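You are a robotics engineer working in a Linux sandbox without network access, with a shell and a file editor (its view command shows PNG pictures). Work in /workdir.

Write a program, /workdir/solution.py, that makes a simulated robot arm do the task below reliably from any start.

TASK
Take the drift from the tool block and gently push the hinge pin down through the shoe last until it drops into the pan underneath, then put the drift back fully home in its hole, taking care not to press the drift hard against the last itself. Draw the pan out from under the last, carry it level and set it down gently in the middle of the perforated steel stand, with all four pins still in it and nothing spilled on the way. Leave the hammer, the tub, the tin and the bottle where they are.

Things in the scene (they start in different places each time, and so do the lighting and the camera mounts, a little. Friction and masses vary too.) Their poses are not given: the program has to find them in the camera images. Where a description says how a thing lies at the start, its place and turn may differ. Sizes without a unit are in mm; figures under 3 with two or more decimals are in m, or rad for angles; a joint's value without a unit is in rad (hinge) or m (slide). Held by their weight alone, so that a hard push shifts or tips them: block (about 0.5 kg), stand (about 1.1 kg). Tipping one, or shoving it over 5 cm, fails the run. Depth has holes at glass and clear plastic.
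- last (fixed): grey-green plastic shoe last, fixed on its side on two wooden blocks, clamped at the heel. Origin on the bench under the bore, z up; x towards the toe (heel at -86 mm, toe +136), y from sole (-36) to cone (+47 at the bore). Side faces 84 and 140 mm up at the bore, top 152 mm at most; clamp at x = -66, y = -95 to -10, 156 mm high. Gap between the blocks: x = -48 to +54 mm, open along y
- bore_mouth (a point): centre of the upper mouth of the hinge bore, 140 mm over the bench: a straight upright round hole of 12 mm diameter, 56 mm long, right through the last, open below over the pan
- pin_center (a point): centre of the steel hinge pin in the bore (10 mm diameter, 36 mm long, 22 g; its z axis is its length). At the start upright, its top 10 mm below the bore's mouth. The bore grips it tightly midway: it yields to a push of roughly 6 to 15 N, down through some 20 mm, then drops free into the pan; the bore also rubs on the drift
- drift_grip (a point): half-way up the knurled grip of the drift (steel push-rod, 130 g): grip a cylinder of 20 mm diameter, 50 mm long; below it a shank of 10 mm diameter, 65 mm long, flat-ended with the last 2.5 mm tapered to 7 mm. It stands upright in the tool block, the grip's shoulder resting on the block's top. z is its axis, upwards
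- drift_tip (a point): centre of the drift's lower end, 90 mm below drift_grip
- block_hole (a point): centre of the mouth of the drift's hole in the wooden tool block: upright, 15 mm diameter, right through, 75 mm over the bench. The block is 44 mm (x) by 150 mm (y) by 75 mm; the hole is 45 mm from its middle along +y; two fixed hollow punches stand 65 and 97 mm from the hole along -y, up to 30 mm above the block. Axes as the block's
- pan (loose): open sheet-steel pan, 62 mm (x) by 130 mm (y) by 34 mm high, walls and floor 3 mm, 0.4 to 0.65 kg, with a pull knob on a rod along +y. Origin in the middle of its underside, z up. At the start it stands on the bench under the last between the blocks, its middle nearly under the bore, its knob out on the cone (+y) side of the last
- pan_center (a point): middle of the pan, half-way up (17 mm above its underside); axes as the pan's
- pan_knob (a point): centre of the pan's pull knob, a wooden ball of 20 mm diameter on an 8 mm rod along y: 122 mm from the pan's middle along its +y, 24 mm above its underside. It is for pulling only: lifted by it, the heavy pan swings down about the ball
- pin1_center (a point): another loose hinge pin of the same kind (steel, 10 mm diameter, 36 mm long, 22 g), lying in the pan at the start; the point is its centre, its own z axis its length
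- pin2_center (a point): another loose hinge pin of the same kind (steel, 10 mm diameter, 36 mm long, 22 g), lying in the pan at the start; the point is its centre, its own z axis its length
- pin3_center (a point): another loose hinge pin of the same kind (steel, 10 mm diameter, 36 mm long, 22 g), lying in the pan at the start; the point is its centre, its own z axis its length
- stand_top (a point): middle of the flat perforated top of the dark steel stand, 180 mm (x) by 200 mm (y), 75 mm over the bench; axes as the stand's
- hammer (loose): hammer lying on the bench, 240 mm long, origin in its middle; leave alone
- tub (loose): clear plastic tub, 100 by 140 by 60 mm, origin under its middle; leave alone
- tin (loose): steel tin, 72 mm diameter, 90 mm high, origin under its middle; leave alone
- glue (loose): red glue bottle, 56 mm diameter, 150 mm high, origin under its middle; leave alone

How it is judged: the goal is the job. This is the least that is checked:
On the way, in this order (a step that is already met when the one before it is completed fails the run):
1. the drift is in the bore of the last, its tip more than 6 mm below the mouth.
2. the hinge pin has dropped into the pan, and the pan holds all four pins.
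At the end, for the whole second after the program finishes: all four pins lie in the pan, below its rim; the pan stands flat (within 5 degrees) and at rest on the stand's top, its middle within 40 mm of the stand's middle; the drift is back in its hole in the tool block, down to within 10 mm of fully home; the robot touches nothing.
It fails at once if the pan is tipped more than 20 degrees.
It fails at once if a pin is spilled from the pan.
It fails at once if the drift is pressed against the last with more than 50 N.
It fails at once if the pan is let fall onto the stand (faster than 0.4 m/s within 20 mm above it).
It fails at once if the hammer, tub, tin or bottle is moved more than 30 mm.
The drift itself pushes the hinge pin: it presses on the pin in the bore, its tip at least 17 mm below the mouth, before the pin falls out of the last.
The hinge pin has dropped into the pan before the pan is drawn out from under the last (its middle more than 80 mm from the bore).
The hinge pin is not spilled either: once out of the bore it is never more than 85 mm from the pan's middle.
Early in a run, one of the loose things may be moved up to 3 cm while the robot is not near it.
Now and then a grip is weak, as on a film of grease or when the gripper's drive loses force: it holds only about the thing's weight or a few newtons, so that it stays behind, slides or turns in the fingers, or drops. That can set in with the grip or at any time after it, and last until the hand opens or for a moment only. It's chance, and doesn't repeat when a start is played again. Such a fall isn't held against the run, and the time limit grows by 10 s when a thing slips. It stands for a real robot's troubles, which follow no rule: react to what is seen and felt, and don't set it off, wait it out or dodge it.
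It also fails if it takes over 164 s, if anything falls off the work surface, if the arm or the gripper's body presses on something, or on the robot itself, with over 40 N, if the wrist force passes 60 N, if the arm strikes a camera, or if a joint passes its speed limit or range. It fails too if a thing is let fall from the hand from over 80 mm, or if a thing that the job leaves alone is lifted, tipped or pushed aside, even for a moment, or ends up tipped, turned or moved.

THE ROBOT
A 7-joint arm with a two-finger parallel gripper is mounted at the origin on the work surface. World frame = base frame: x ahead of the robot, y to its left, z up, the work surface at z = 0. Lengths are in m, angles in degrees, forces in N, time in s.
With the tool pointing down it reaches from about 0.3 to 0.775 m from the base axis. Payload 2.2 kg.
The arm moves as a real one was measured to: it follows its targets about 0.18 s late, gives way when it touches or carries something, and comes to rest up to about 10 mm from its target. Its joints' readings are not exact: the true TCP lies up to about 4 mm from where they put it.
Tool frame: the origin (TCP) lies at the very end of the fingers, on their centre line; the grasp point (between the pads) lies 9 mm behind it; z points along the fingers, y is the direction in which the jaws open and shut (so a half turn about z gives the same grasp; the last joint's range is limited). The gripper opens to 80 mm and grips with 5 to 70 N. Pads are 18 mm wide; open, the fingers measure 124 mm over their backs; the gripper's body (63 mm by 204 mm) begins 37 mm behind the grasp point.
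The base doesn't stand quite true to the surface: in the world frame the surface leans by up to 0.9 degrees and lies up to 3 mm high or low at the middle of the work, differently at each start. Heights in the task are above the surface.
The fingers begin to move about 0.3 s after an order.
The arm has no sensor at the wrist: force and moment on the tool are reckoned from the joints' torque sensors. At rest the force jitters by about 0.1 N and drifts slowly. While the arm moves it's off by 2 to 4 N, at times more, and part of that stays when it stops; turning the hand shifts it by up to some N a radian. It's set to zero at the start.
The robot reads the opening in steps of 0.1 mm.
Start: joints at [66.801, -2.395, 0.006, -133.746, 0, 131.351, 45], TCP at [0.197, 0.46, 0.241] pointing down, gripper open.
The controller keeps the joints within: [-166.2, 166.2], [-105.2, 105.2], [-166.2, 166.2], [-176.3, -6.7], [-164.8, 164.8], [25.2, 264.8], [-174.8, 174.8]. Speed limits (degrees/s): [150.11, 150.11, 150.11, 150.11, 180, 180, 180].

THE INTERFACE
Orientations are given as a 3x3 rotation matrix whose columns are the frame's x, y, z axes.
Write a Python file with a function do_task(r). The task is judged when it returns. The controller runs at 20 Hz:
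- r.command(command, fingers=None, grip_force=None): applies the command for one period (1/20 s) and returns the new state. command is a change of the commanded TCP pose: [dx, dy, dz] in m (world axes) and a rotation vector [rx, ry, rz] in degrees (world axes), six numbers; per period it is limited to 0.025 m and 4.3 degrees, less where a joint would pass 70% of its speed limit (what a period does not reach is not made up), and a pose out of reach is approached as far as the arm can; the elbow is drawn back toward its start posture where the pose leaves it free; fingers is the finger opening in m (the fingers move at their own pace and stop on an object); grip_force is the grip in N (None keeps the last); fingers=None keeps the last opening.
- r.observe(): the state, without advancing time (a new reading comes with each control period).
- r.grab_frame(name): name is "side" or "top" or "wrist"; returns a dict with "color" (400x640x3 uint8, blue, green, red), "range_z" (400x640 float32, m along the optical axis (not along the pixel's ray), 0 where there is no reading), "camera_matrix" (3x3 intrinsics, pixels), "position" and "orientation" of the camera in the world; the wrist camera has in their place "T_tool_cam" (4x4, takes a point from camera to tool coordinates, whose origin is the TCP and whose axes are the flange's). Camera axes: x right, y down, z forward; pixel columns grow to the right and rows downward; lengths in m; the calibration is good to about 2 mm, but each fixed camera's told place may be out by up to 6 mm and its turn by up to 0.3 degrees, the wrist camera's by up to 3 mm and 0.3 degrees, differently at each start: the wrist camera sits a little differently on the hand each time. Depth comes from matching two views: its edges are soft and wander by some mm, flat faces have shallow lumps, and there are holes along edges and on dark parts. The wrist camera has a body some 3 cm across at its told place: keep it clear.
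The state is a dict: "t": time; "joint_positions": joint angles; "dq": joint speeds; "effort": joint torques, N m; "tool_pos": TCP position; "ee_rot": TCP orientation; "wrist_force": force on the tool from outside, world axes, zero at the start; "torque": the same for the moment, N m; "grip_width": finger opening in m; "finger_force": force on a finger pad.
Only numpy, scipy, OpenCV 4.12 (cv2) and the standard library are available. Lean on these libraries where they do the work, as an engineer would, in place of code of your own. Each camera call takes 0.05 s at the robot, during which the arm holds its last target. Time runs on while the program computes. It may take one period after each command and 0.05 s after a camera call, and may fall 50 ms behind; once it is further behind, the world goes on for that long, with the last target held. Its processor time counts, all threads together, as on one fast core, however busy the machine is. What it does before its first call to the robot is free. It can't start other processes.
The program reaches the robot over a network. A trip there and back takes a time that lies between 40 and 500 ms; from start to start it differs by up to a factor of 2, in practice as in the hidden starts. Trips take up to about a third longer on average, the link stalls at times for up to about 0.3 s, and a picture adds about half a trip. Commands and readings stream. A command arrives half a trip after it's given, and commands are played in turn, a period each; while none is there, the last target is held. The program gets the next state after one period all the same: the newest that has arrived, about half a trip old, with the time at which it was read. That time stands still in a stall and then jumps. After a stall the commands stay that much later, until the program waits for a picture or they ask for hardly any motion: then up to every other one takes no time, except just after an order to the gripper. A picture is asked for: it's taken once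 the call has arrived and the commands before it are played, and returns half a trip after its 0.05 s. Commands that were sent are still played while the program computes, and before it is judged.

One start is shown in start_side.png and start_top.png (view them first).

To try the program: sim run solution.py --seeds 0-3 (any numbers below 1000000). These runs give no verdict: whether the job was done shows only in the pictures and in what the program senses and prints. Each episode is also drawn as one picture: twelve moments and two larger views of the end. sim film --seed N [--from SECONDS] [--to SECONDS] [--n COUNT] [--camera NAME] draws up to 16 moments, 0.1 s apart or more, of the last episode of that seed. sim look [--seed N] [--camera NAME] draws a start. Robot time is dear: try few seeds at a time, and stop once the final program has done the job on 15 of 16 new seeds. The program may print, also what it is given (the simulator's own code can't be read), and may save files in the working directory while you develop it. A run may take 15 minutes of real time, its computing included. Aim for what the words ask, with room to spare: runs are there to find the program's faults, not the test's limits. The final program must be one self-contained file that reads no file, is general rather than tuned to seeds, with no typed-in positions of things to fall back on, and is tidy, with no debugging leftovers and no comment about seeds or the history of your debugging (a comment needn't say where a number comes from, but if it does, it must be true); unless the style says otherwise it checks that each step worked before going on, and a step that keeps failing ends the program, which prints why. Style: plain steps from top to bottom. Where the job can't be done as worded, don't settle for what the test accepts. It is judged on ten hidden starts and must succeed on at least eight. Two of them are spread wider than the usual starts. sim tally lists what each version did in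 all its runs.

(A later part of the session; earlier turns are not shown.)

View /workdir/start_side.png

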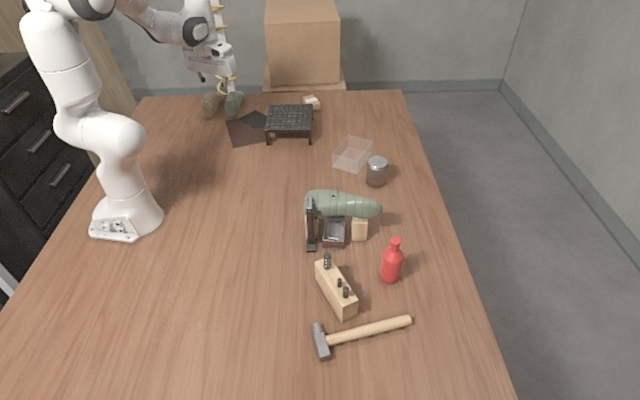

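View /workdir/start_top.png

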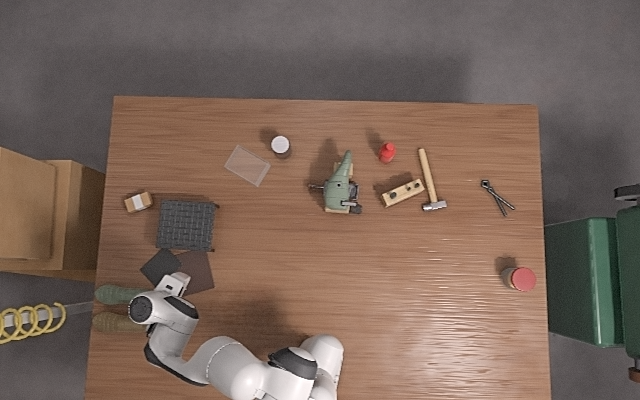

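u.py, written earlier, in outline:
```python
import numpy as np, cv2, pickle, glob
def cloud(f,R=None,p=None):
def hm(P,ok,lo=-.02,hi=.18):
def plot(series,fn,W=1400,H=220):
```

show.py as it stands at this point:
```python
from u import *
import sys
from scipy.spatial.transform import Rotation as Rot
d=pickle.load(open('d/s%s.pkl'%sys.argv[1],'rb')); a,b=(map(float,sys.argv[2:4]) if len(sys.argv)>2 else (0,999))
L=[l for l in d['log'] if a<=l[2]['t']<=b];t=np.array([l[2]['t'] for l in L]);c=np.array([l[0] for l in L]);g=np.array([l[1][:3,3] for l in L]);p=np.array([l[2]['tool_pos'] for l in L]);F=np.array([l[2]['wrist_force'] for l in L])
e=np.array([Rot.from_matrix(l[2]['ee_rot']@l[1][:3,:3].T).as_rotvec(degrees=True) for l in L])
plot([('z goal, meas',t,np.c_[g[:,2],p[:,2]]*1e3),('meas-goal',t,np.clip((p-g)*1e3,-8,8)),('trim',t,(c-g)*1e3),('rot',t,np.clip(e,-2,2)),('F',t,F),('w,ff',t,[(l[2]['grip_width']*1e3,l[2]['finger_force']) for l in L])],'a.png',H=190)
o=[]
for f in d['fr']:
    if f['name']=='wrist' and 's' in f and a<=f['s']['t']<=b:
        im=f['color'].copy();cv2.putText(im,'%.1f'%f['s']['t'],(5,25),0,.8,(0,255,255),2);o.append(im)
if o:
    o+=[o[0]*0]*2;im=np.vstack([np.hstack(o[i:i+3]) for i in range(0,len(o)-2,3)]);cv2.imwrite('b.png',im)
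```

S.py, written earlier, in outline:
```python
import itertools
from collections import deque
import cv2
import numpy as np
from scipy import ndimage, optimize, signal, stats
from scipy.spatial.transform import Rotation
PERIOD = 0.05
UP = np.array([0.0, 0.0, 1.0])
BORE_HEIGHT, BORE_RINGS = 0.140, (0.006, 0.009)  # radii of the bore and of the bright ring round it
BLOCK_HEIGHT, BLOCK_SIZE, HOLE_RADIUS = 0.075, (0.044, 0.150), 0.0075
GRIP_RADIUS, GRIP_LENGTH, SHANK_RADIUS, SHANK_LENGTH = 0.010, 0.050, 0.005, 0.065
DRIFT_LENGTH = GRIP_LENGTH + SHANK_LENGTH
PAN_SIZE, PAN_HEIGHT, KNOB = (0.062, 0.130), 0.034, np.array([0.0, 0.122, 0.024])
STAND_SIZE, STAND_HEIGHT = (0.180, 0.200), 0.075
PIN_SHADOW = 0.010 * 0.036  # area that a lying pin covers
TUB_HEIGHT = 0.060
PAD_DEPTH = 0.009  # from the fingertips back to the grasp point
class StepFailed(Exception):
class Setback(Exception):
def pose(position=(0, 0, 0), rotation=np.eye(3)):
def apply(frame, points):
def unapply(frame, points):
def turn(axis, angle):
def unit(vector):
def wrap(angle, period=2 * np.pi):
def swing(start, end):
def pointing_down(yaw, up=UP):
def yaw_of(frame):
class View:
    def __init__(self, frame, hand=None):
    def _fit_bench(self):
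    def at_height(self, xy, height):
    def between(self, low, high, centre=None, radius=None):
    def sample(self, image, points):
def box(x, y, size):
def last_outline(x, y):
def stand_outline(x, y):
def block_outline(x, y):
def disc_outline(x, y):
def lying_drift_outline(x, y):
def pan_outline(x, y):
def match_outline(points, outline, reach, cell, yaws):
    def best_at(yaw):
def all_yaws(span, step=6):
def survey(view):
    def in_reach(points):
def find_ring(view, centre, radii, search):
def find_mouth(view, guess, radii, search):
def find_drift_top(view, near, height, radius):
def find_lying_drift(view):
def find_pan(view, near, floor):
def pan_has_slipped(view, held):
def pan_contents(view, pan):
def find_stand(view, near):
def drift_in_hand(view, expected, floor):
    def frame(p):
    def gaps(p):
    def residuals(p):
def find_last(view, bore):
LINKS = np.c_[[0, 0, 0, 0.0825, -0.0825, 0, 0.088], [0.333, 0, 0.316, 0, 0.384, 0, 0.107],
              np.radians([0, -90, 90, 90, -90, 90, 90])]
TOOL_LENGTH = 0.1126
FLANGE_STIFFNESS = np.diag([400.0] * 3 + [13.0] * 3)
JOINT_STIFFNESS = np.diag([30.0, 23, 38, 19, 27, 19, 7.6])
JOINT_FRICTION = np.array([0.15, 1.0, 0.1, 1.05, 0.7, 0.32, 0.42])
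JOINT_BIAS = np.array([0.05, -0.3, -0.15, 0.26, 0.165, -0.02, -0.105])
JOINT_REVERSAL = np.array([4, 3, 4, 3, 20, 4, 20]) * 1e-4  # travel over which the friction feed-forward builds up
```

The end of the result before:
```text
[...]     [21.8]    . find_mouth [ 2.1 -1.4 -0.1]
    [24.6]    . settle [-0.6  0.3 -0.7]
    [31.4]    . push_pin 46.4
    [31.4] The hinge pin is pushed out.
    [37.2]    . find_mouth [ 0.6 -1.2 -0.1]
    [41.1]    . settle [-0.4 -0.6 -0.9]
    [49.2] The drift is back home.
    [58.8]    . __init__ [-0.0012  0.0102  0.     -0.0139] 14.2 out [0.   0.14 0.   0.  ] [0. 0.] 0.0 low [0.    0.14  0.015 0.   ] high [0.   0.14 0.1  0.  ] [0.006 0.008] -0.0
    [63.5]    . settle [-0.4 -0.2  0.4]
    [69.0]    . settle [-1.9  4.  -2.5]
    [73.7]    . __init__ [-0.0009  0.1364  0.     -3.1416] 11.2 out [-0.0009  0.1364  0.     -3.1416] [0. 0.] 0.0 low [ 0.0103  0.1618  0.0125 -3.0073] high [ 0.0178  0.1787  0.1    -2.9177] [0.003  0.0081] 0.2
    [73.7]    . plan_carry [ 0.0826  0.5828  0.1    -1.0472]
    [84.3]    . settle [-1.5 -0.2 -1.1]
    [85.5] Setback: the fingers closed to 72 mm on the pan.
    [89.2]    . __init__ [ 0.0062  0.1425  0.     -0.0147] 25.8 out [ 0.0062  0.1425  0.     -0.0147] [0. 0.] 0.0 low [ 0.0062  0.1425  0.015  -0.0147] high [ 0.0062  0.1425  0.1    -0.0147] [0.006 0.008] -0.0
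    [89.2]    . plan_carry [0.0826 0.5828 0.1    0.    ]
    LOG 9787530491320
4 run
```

```bash
cd /workdir; cp d/s27.pkl d/b27.pkl; python3 -c "
from u import *
for n,a,b in (('a3',14,17.5),('b27',16,19.2)):
    L=pickle.load(open('d/%s.pkl'%n,'rb'))['log']
    print([(round(l[2]['t'],1),round(l[2]['tool_pos'][2]*1e3),round(l[2]['grip_width']*1e3,1),round(l[2]['finger_force'],1)) for l in L[::4] if a<l[2]['t']<b])
for n in ('s18','s28','a22'):
    L=pickle.load(open('d/%s.pkl'%n,'rb'))['log'];V=np.array([l[2]['dq'] for l in L]);Q=np.array([l[2]['joint_positions'] for l in L])
    i=abs(V).argmax(0);print(n,abs(V).max(0),[L[k][2]['t'] for k in i],Q.min(0),Q.max(0))
"; python3 show.py 28 17 45; cp a.png c.png; python3 show.py 18 60 115
```

View /workdir/c.png

View /workdir/b.png

```text
[(14.1, 87, 35.7, 0.0), (14.3, 87, 18.8, 70.0), (14.5, 87, 19.7, 9.8), (14.6, 87, 19.8, 5.7), (14.9, 87, 19.8, 5.7), (14.9, 87, 19.8, 5.7), (15.2, 87, 19.8, 5.7), (15.5, 88, 19.8, 5.7), (15.7, 93, 19.8, 5.7), (15.8, 108, 19.7, 5.7), (17.0, 137, 0.4, 0.0), (17.2, 137, 0.4, 0.0), (17.4, 137, 0.4, 0.0)]
[(16.0, 91, 21.5, 0.1), (16.3, 91, 19.5, 16.9), (16.4, 91, 19.5, 14.2), (16.7, 91, 19.5, 14.2), (16.9, 91, 19.5, 14.2), (17.0, 91, 19.5, 14.2), (17.3, 92, 19.5, 14.2), (17.4, 97, 19.5, 14.2), (17.6, 113, 19.5, 14.2), (18.8, 140, 0.4, 0.0), (18.9, 140, 0.4, 0.0), (19.2, 140, 0.4, 0.0)]
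s18 [ 42.6113  45.074   31.1226  76.1459  71.7507 109.7326  55.5731] [83.1167, 62.7417, 80.1667, 68.0833, 83.1083, 68.0, 83.1167] [ -42.9565  -14.5261  -22.6996 -146.4848  -33.9163  109.4561  -64.9517] [ 66.8021  47.0381  26.9934 -73.8676  12.127  172.2847  48.0693]
s28 [35.5035 38.9773 34.7796 47.2777 76.4178 34.569  52.8857] [7.65, 4.2833, 72.075, 52.975, 72.075, 48.575, 18.45] [ -44.4479  -12.0179  -25.4133 -143.4084   -9.9623  113.3978  -53.0005] [ 66.8034  47.4496  24.6655 -87.1595  28.1464 152.0796  46.395 ]
a22 [38.8633 39.9266 38.2595 44.8195 27.5774 38.7989 70.6988] [101.2333, 75.4833, 101.1833, 8.0, 101.1833, 75.3833, 10.9] [ -24.4407  -20.4768  -28.6858 -151.1204  -20.3014  118.887  -173.0584] [ 66.8032  32.869   38.8414 -95.0503   8.9064 160.2214 106.6454]
```

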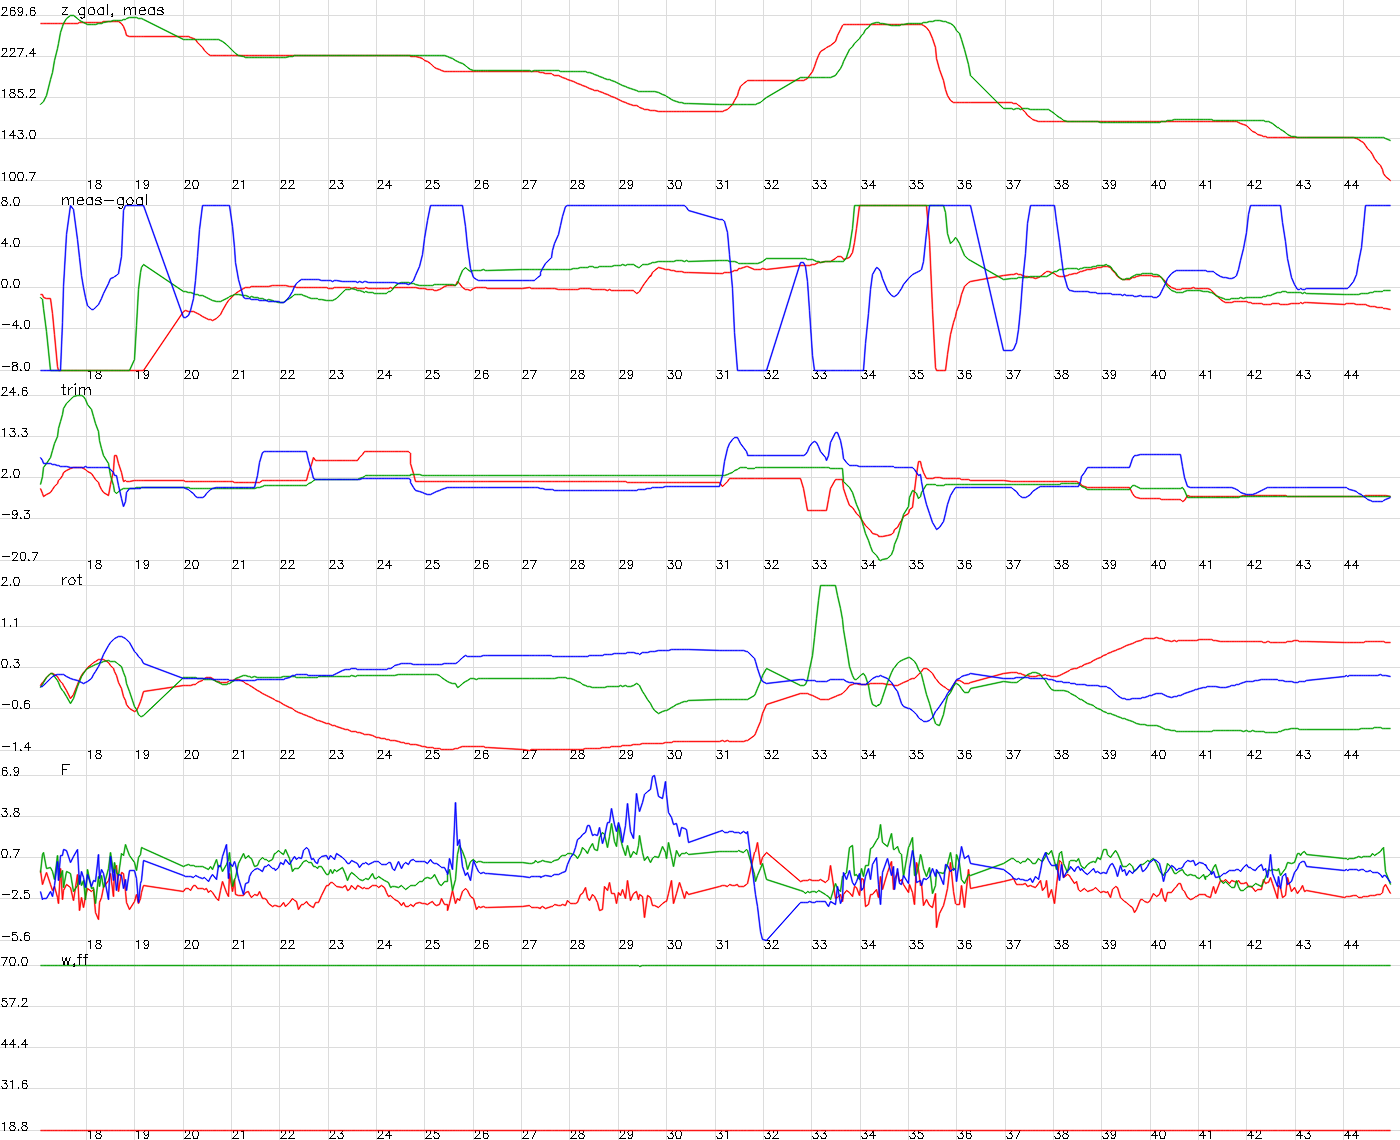

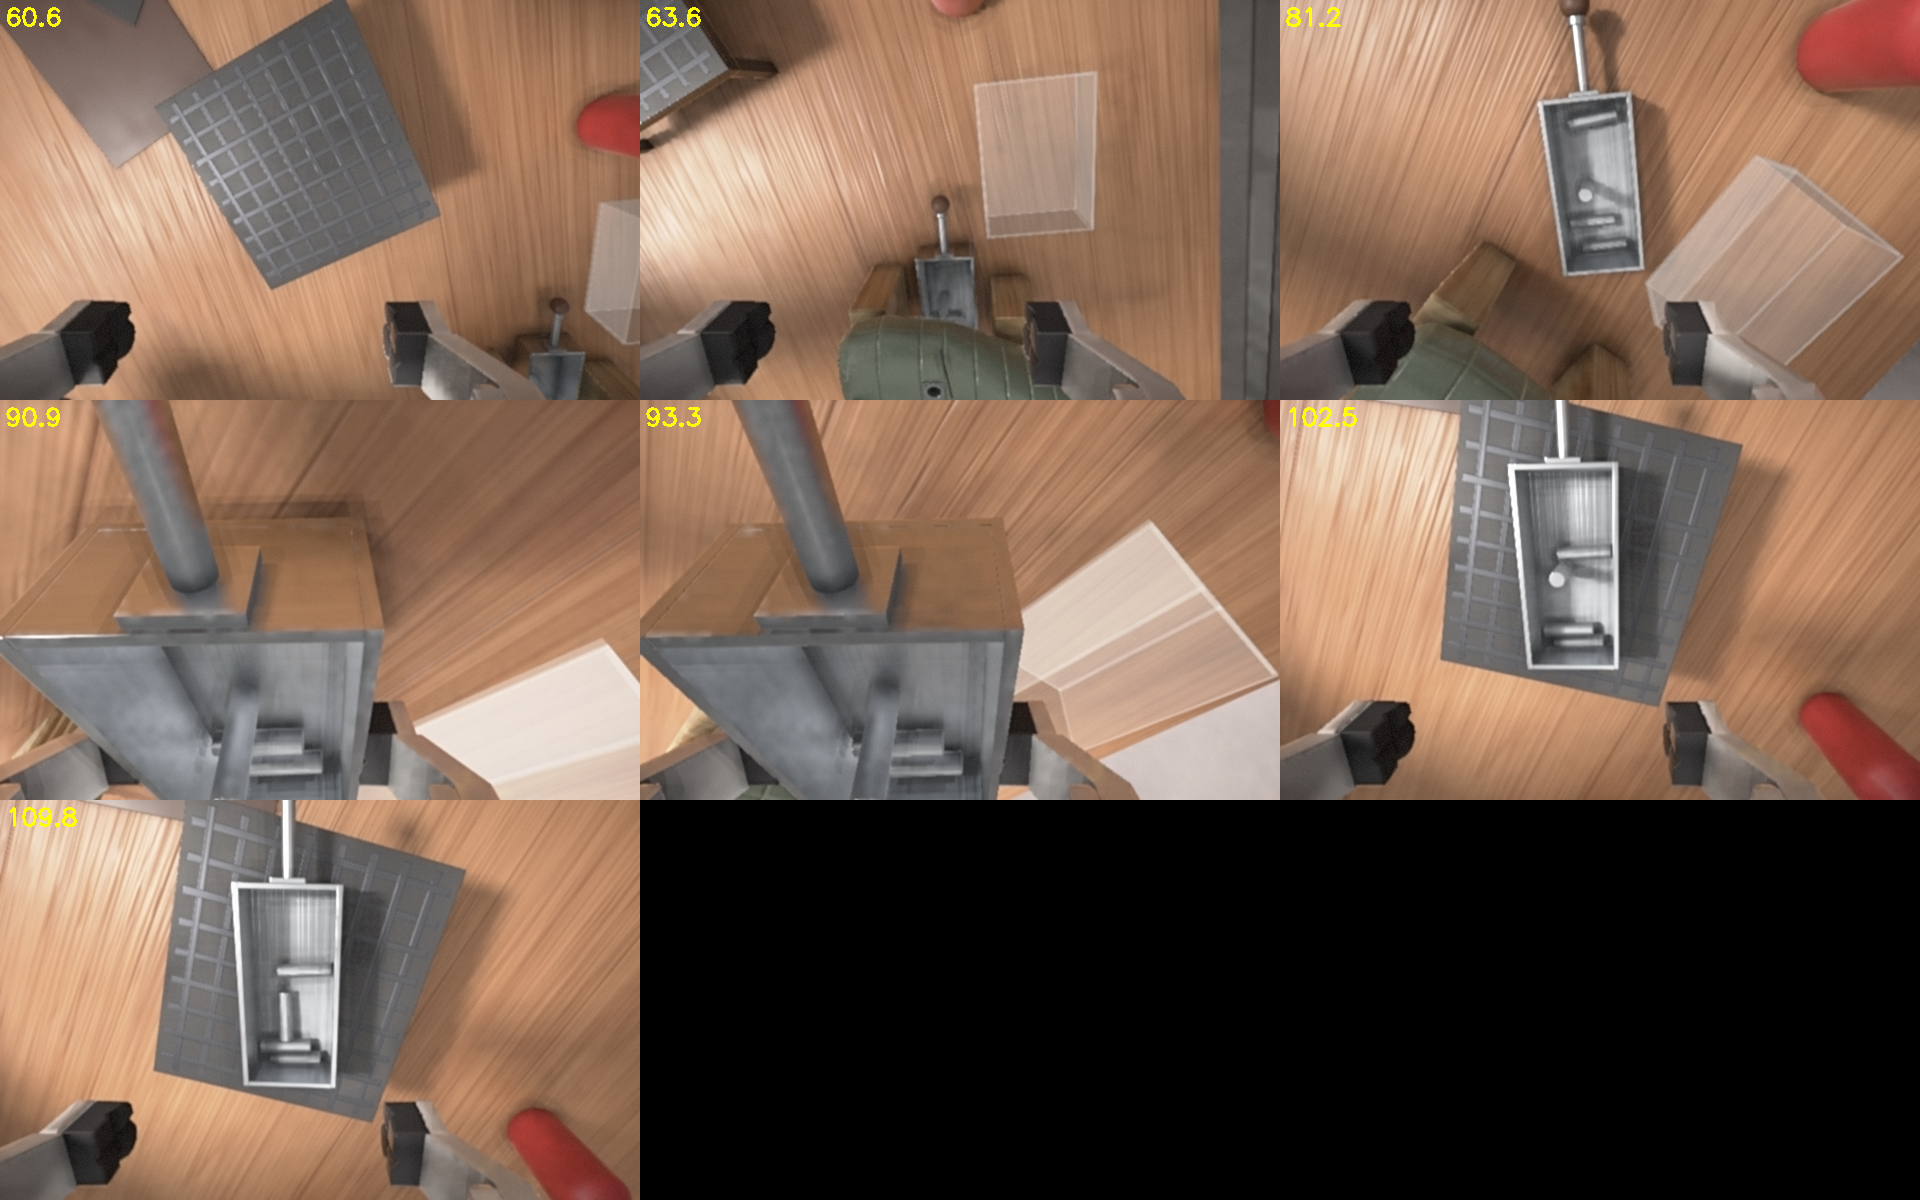

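```bash
cd /workdir; python3 -c "
from u import *
import S
d=pickle.load(open('d/s18.pkl','rb'))
im=np.zeros((700,700,3),'u1');x,y=np.mgrid[:700,:700]*.0005
for f in d['fr']:
    if f['name']=='wrist' and round(f['s']['t']) in(64,81):
        v=S.View(f,S.pose(f['s']['tool_pos'],f['s']['ee_rot']));P=np.dstack([x+.58,y,0*x]);P[...,2]=v.at_height(np.array([.75,.15]),.06)[2]
        k=int(f['s']['t']>70);im[...,k+1]=v.sample(v.holes.astype('f4'),P)*200
        if k:
            Q=v.between(.028,.036);i=((Q[:,:2]-[.58,0])/.0005).astype(int);i=i[((i>=0)&(i<700)).all(1)];im[i[:,0],i[:,1]]=255
cv2.imwrite('c.png',im)
for l in d['log']:
    if 67.3<l[2]['t']<68.5: print(round(l[2]['t'],2),l[0],l[2]['tool_pos'],l[2]['dq'].round(),l[2]['wrist_force'].round(1))
"; python3 show.py 18 62 95
```

View /workdir/c.png

View /workdir/a.png

```text
67.33 [0.6931 0.1372 0.2267] [0.7109 0.1597 0.2708] [ 0. -0.  0.  0. -0. -0. -0.] [-1.6 -1.3  0.7]
67.38 [0.6902 0.1309 0.2148] [0.7109 0.1597 0.2708] [ 0.  0. -0. -0.  0.  0. -0.] [-1.6 -1.3  0.7]
67.44 [0.6875 0.125  0.2039] [0.7109 0.1596 0.2708] [-0. -0.  0.  0. -0.  0.  0.] [-1.6 -1.2  0.6]
67.49 [0.6853 0.1202 0.1949] [0.7109 0.1597 0.2708] [-0.  0.  0. -0. -0. -0. -0.] [-1.7 -1.3  0.7]
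67.54 [0.6836 0.1166 0.1883] [0.7109 0.1597 0.2708] [ 0. -0.  0.  0. -0. -0. -0.] [-1.7 -1.2  0.7]
67.57 [0.6826 0.1144 0.1842] [0.7109 0.1597 0.2708] [ 0.  0.  0.  0. -0. -0.  0.] [-1.7 -1.3  0.8]
67.62 [0.6821 0.1133 0.1822] [0.7109 0.1596 0.2707] [ 0.  0. -0. -0.  0. -0. -0.] [-1.6 -1.   1. ]
67.67 [0.682  0.1131 0.1817] [0.711  0.1595 0.2707] [-0. -0. -1. -1.  0.  3. -1.] [-1.4 -0.9  0.6]
67.72 [0.6838 0.1135 0.1795] [0.7117 0.1594 0.2702] [ -0.  -3.  -1. -11.   0.  17.  -3.] [-0.7 -1.6  0.4]
67.77 [0.6857 0.1138 0.1758] [0.7128 0.1593 0.2686] [ -0.  -8.  -2. -25.   2.  35.  -6.] [ 0.3 -1.7  0.2]
67.82 [0.6873 0.1139 0.1699] [0.7141 0.1595 0.2653] [ -3. -12.  -1. -39.   7.  53. -10.] [0.5 0.8 2.2]
67.86 [0.6874 0.1134 0.1627] [0.7151 0.1594 0.2612] [ -5. -15.  -0. -51.   9.  70. -15.] [ 0.9 -1.   2.6]
67.9 [0.6875 0.1128 0.1527] [0.7163 0.1585 0.2556] [ -8. -17.   0. -61.  10.  85. -20.] [ 0.4 -1.3  2.7]
67.95 [0.6877 0.1121 0.1404] [0.7177 0.156  0.247 ] [-10. -17.   0. -71.  12. 101. -26.] [ 0.8 -1.2 -0.2]
68.0 [0.6878 0.1115 0.1265] [0.7191 0.1516 0.2375] [-13. -16.  -0. -74.  15. 110. -31.] [-0.1 -0.7  0.3]
68.08 [0.6876 0.1117 0.1121] [0.7185 0.1408 0.2189] [-17. -12.   3. -76.  19. 107. -37.] [ 1.1 -1.7 -0. ]
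68.13 [0.6873 0.1119 0.0982] [0.7154 0.1333 0.2062] [-19.  -8.   6. -70.  19.  98. -37.] [ 0.9  0.2 -0.1]
68.17 [0.6872 0.1118 0.0859] [0.712  0.1271 0.196 ] [-18.  -6.   7. -62.  17.  85. -34.] [ 0.9 -1.9 -1.5]
68.17 [0.6871 0.1117 0.076 ] [0.712  0.1271 0.196 ] [-18.  -6.   7. -62.  17.  85. -34.] [ 0.9 -1.9 -1.5]
68.17 [0.6871 0.1116 0.0687] [0.712  0.1271 0.196 ] [-18.  -6.   7. -62.  17.  85. -34.] [ 0.9 -1.9 -1.5]
68.17 [0.6871 0.1115 0.0643] [0.712  0.1271 0.196 ] [-18.  -6.   7. -62.  17.  85. -34.] [ 0.9 -1.9 -1.5]
68.35 [0.6871 0.1115 0.0621] [0.6974 0.1109 0.1696] [ -5.  -4.   3. -21.   4.  23.  -9.] [ 0.9 -3.  -1.9]
68.4 [0.6868 0.1115 0.0616] [0.6951 0.11   0.1678] [ -1.  -4.   2. -12.   1.  13.  -4.] [ 1.1 -2.3 -1.9]
68.45 [0.6902 0.1121 0.0619] [0.6938 0.1103 0.1671] [ 0. -2.  2. -7.  0.  8. -0.] [ 2.1 -2.7 -0.7]
```

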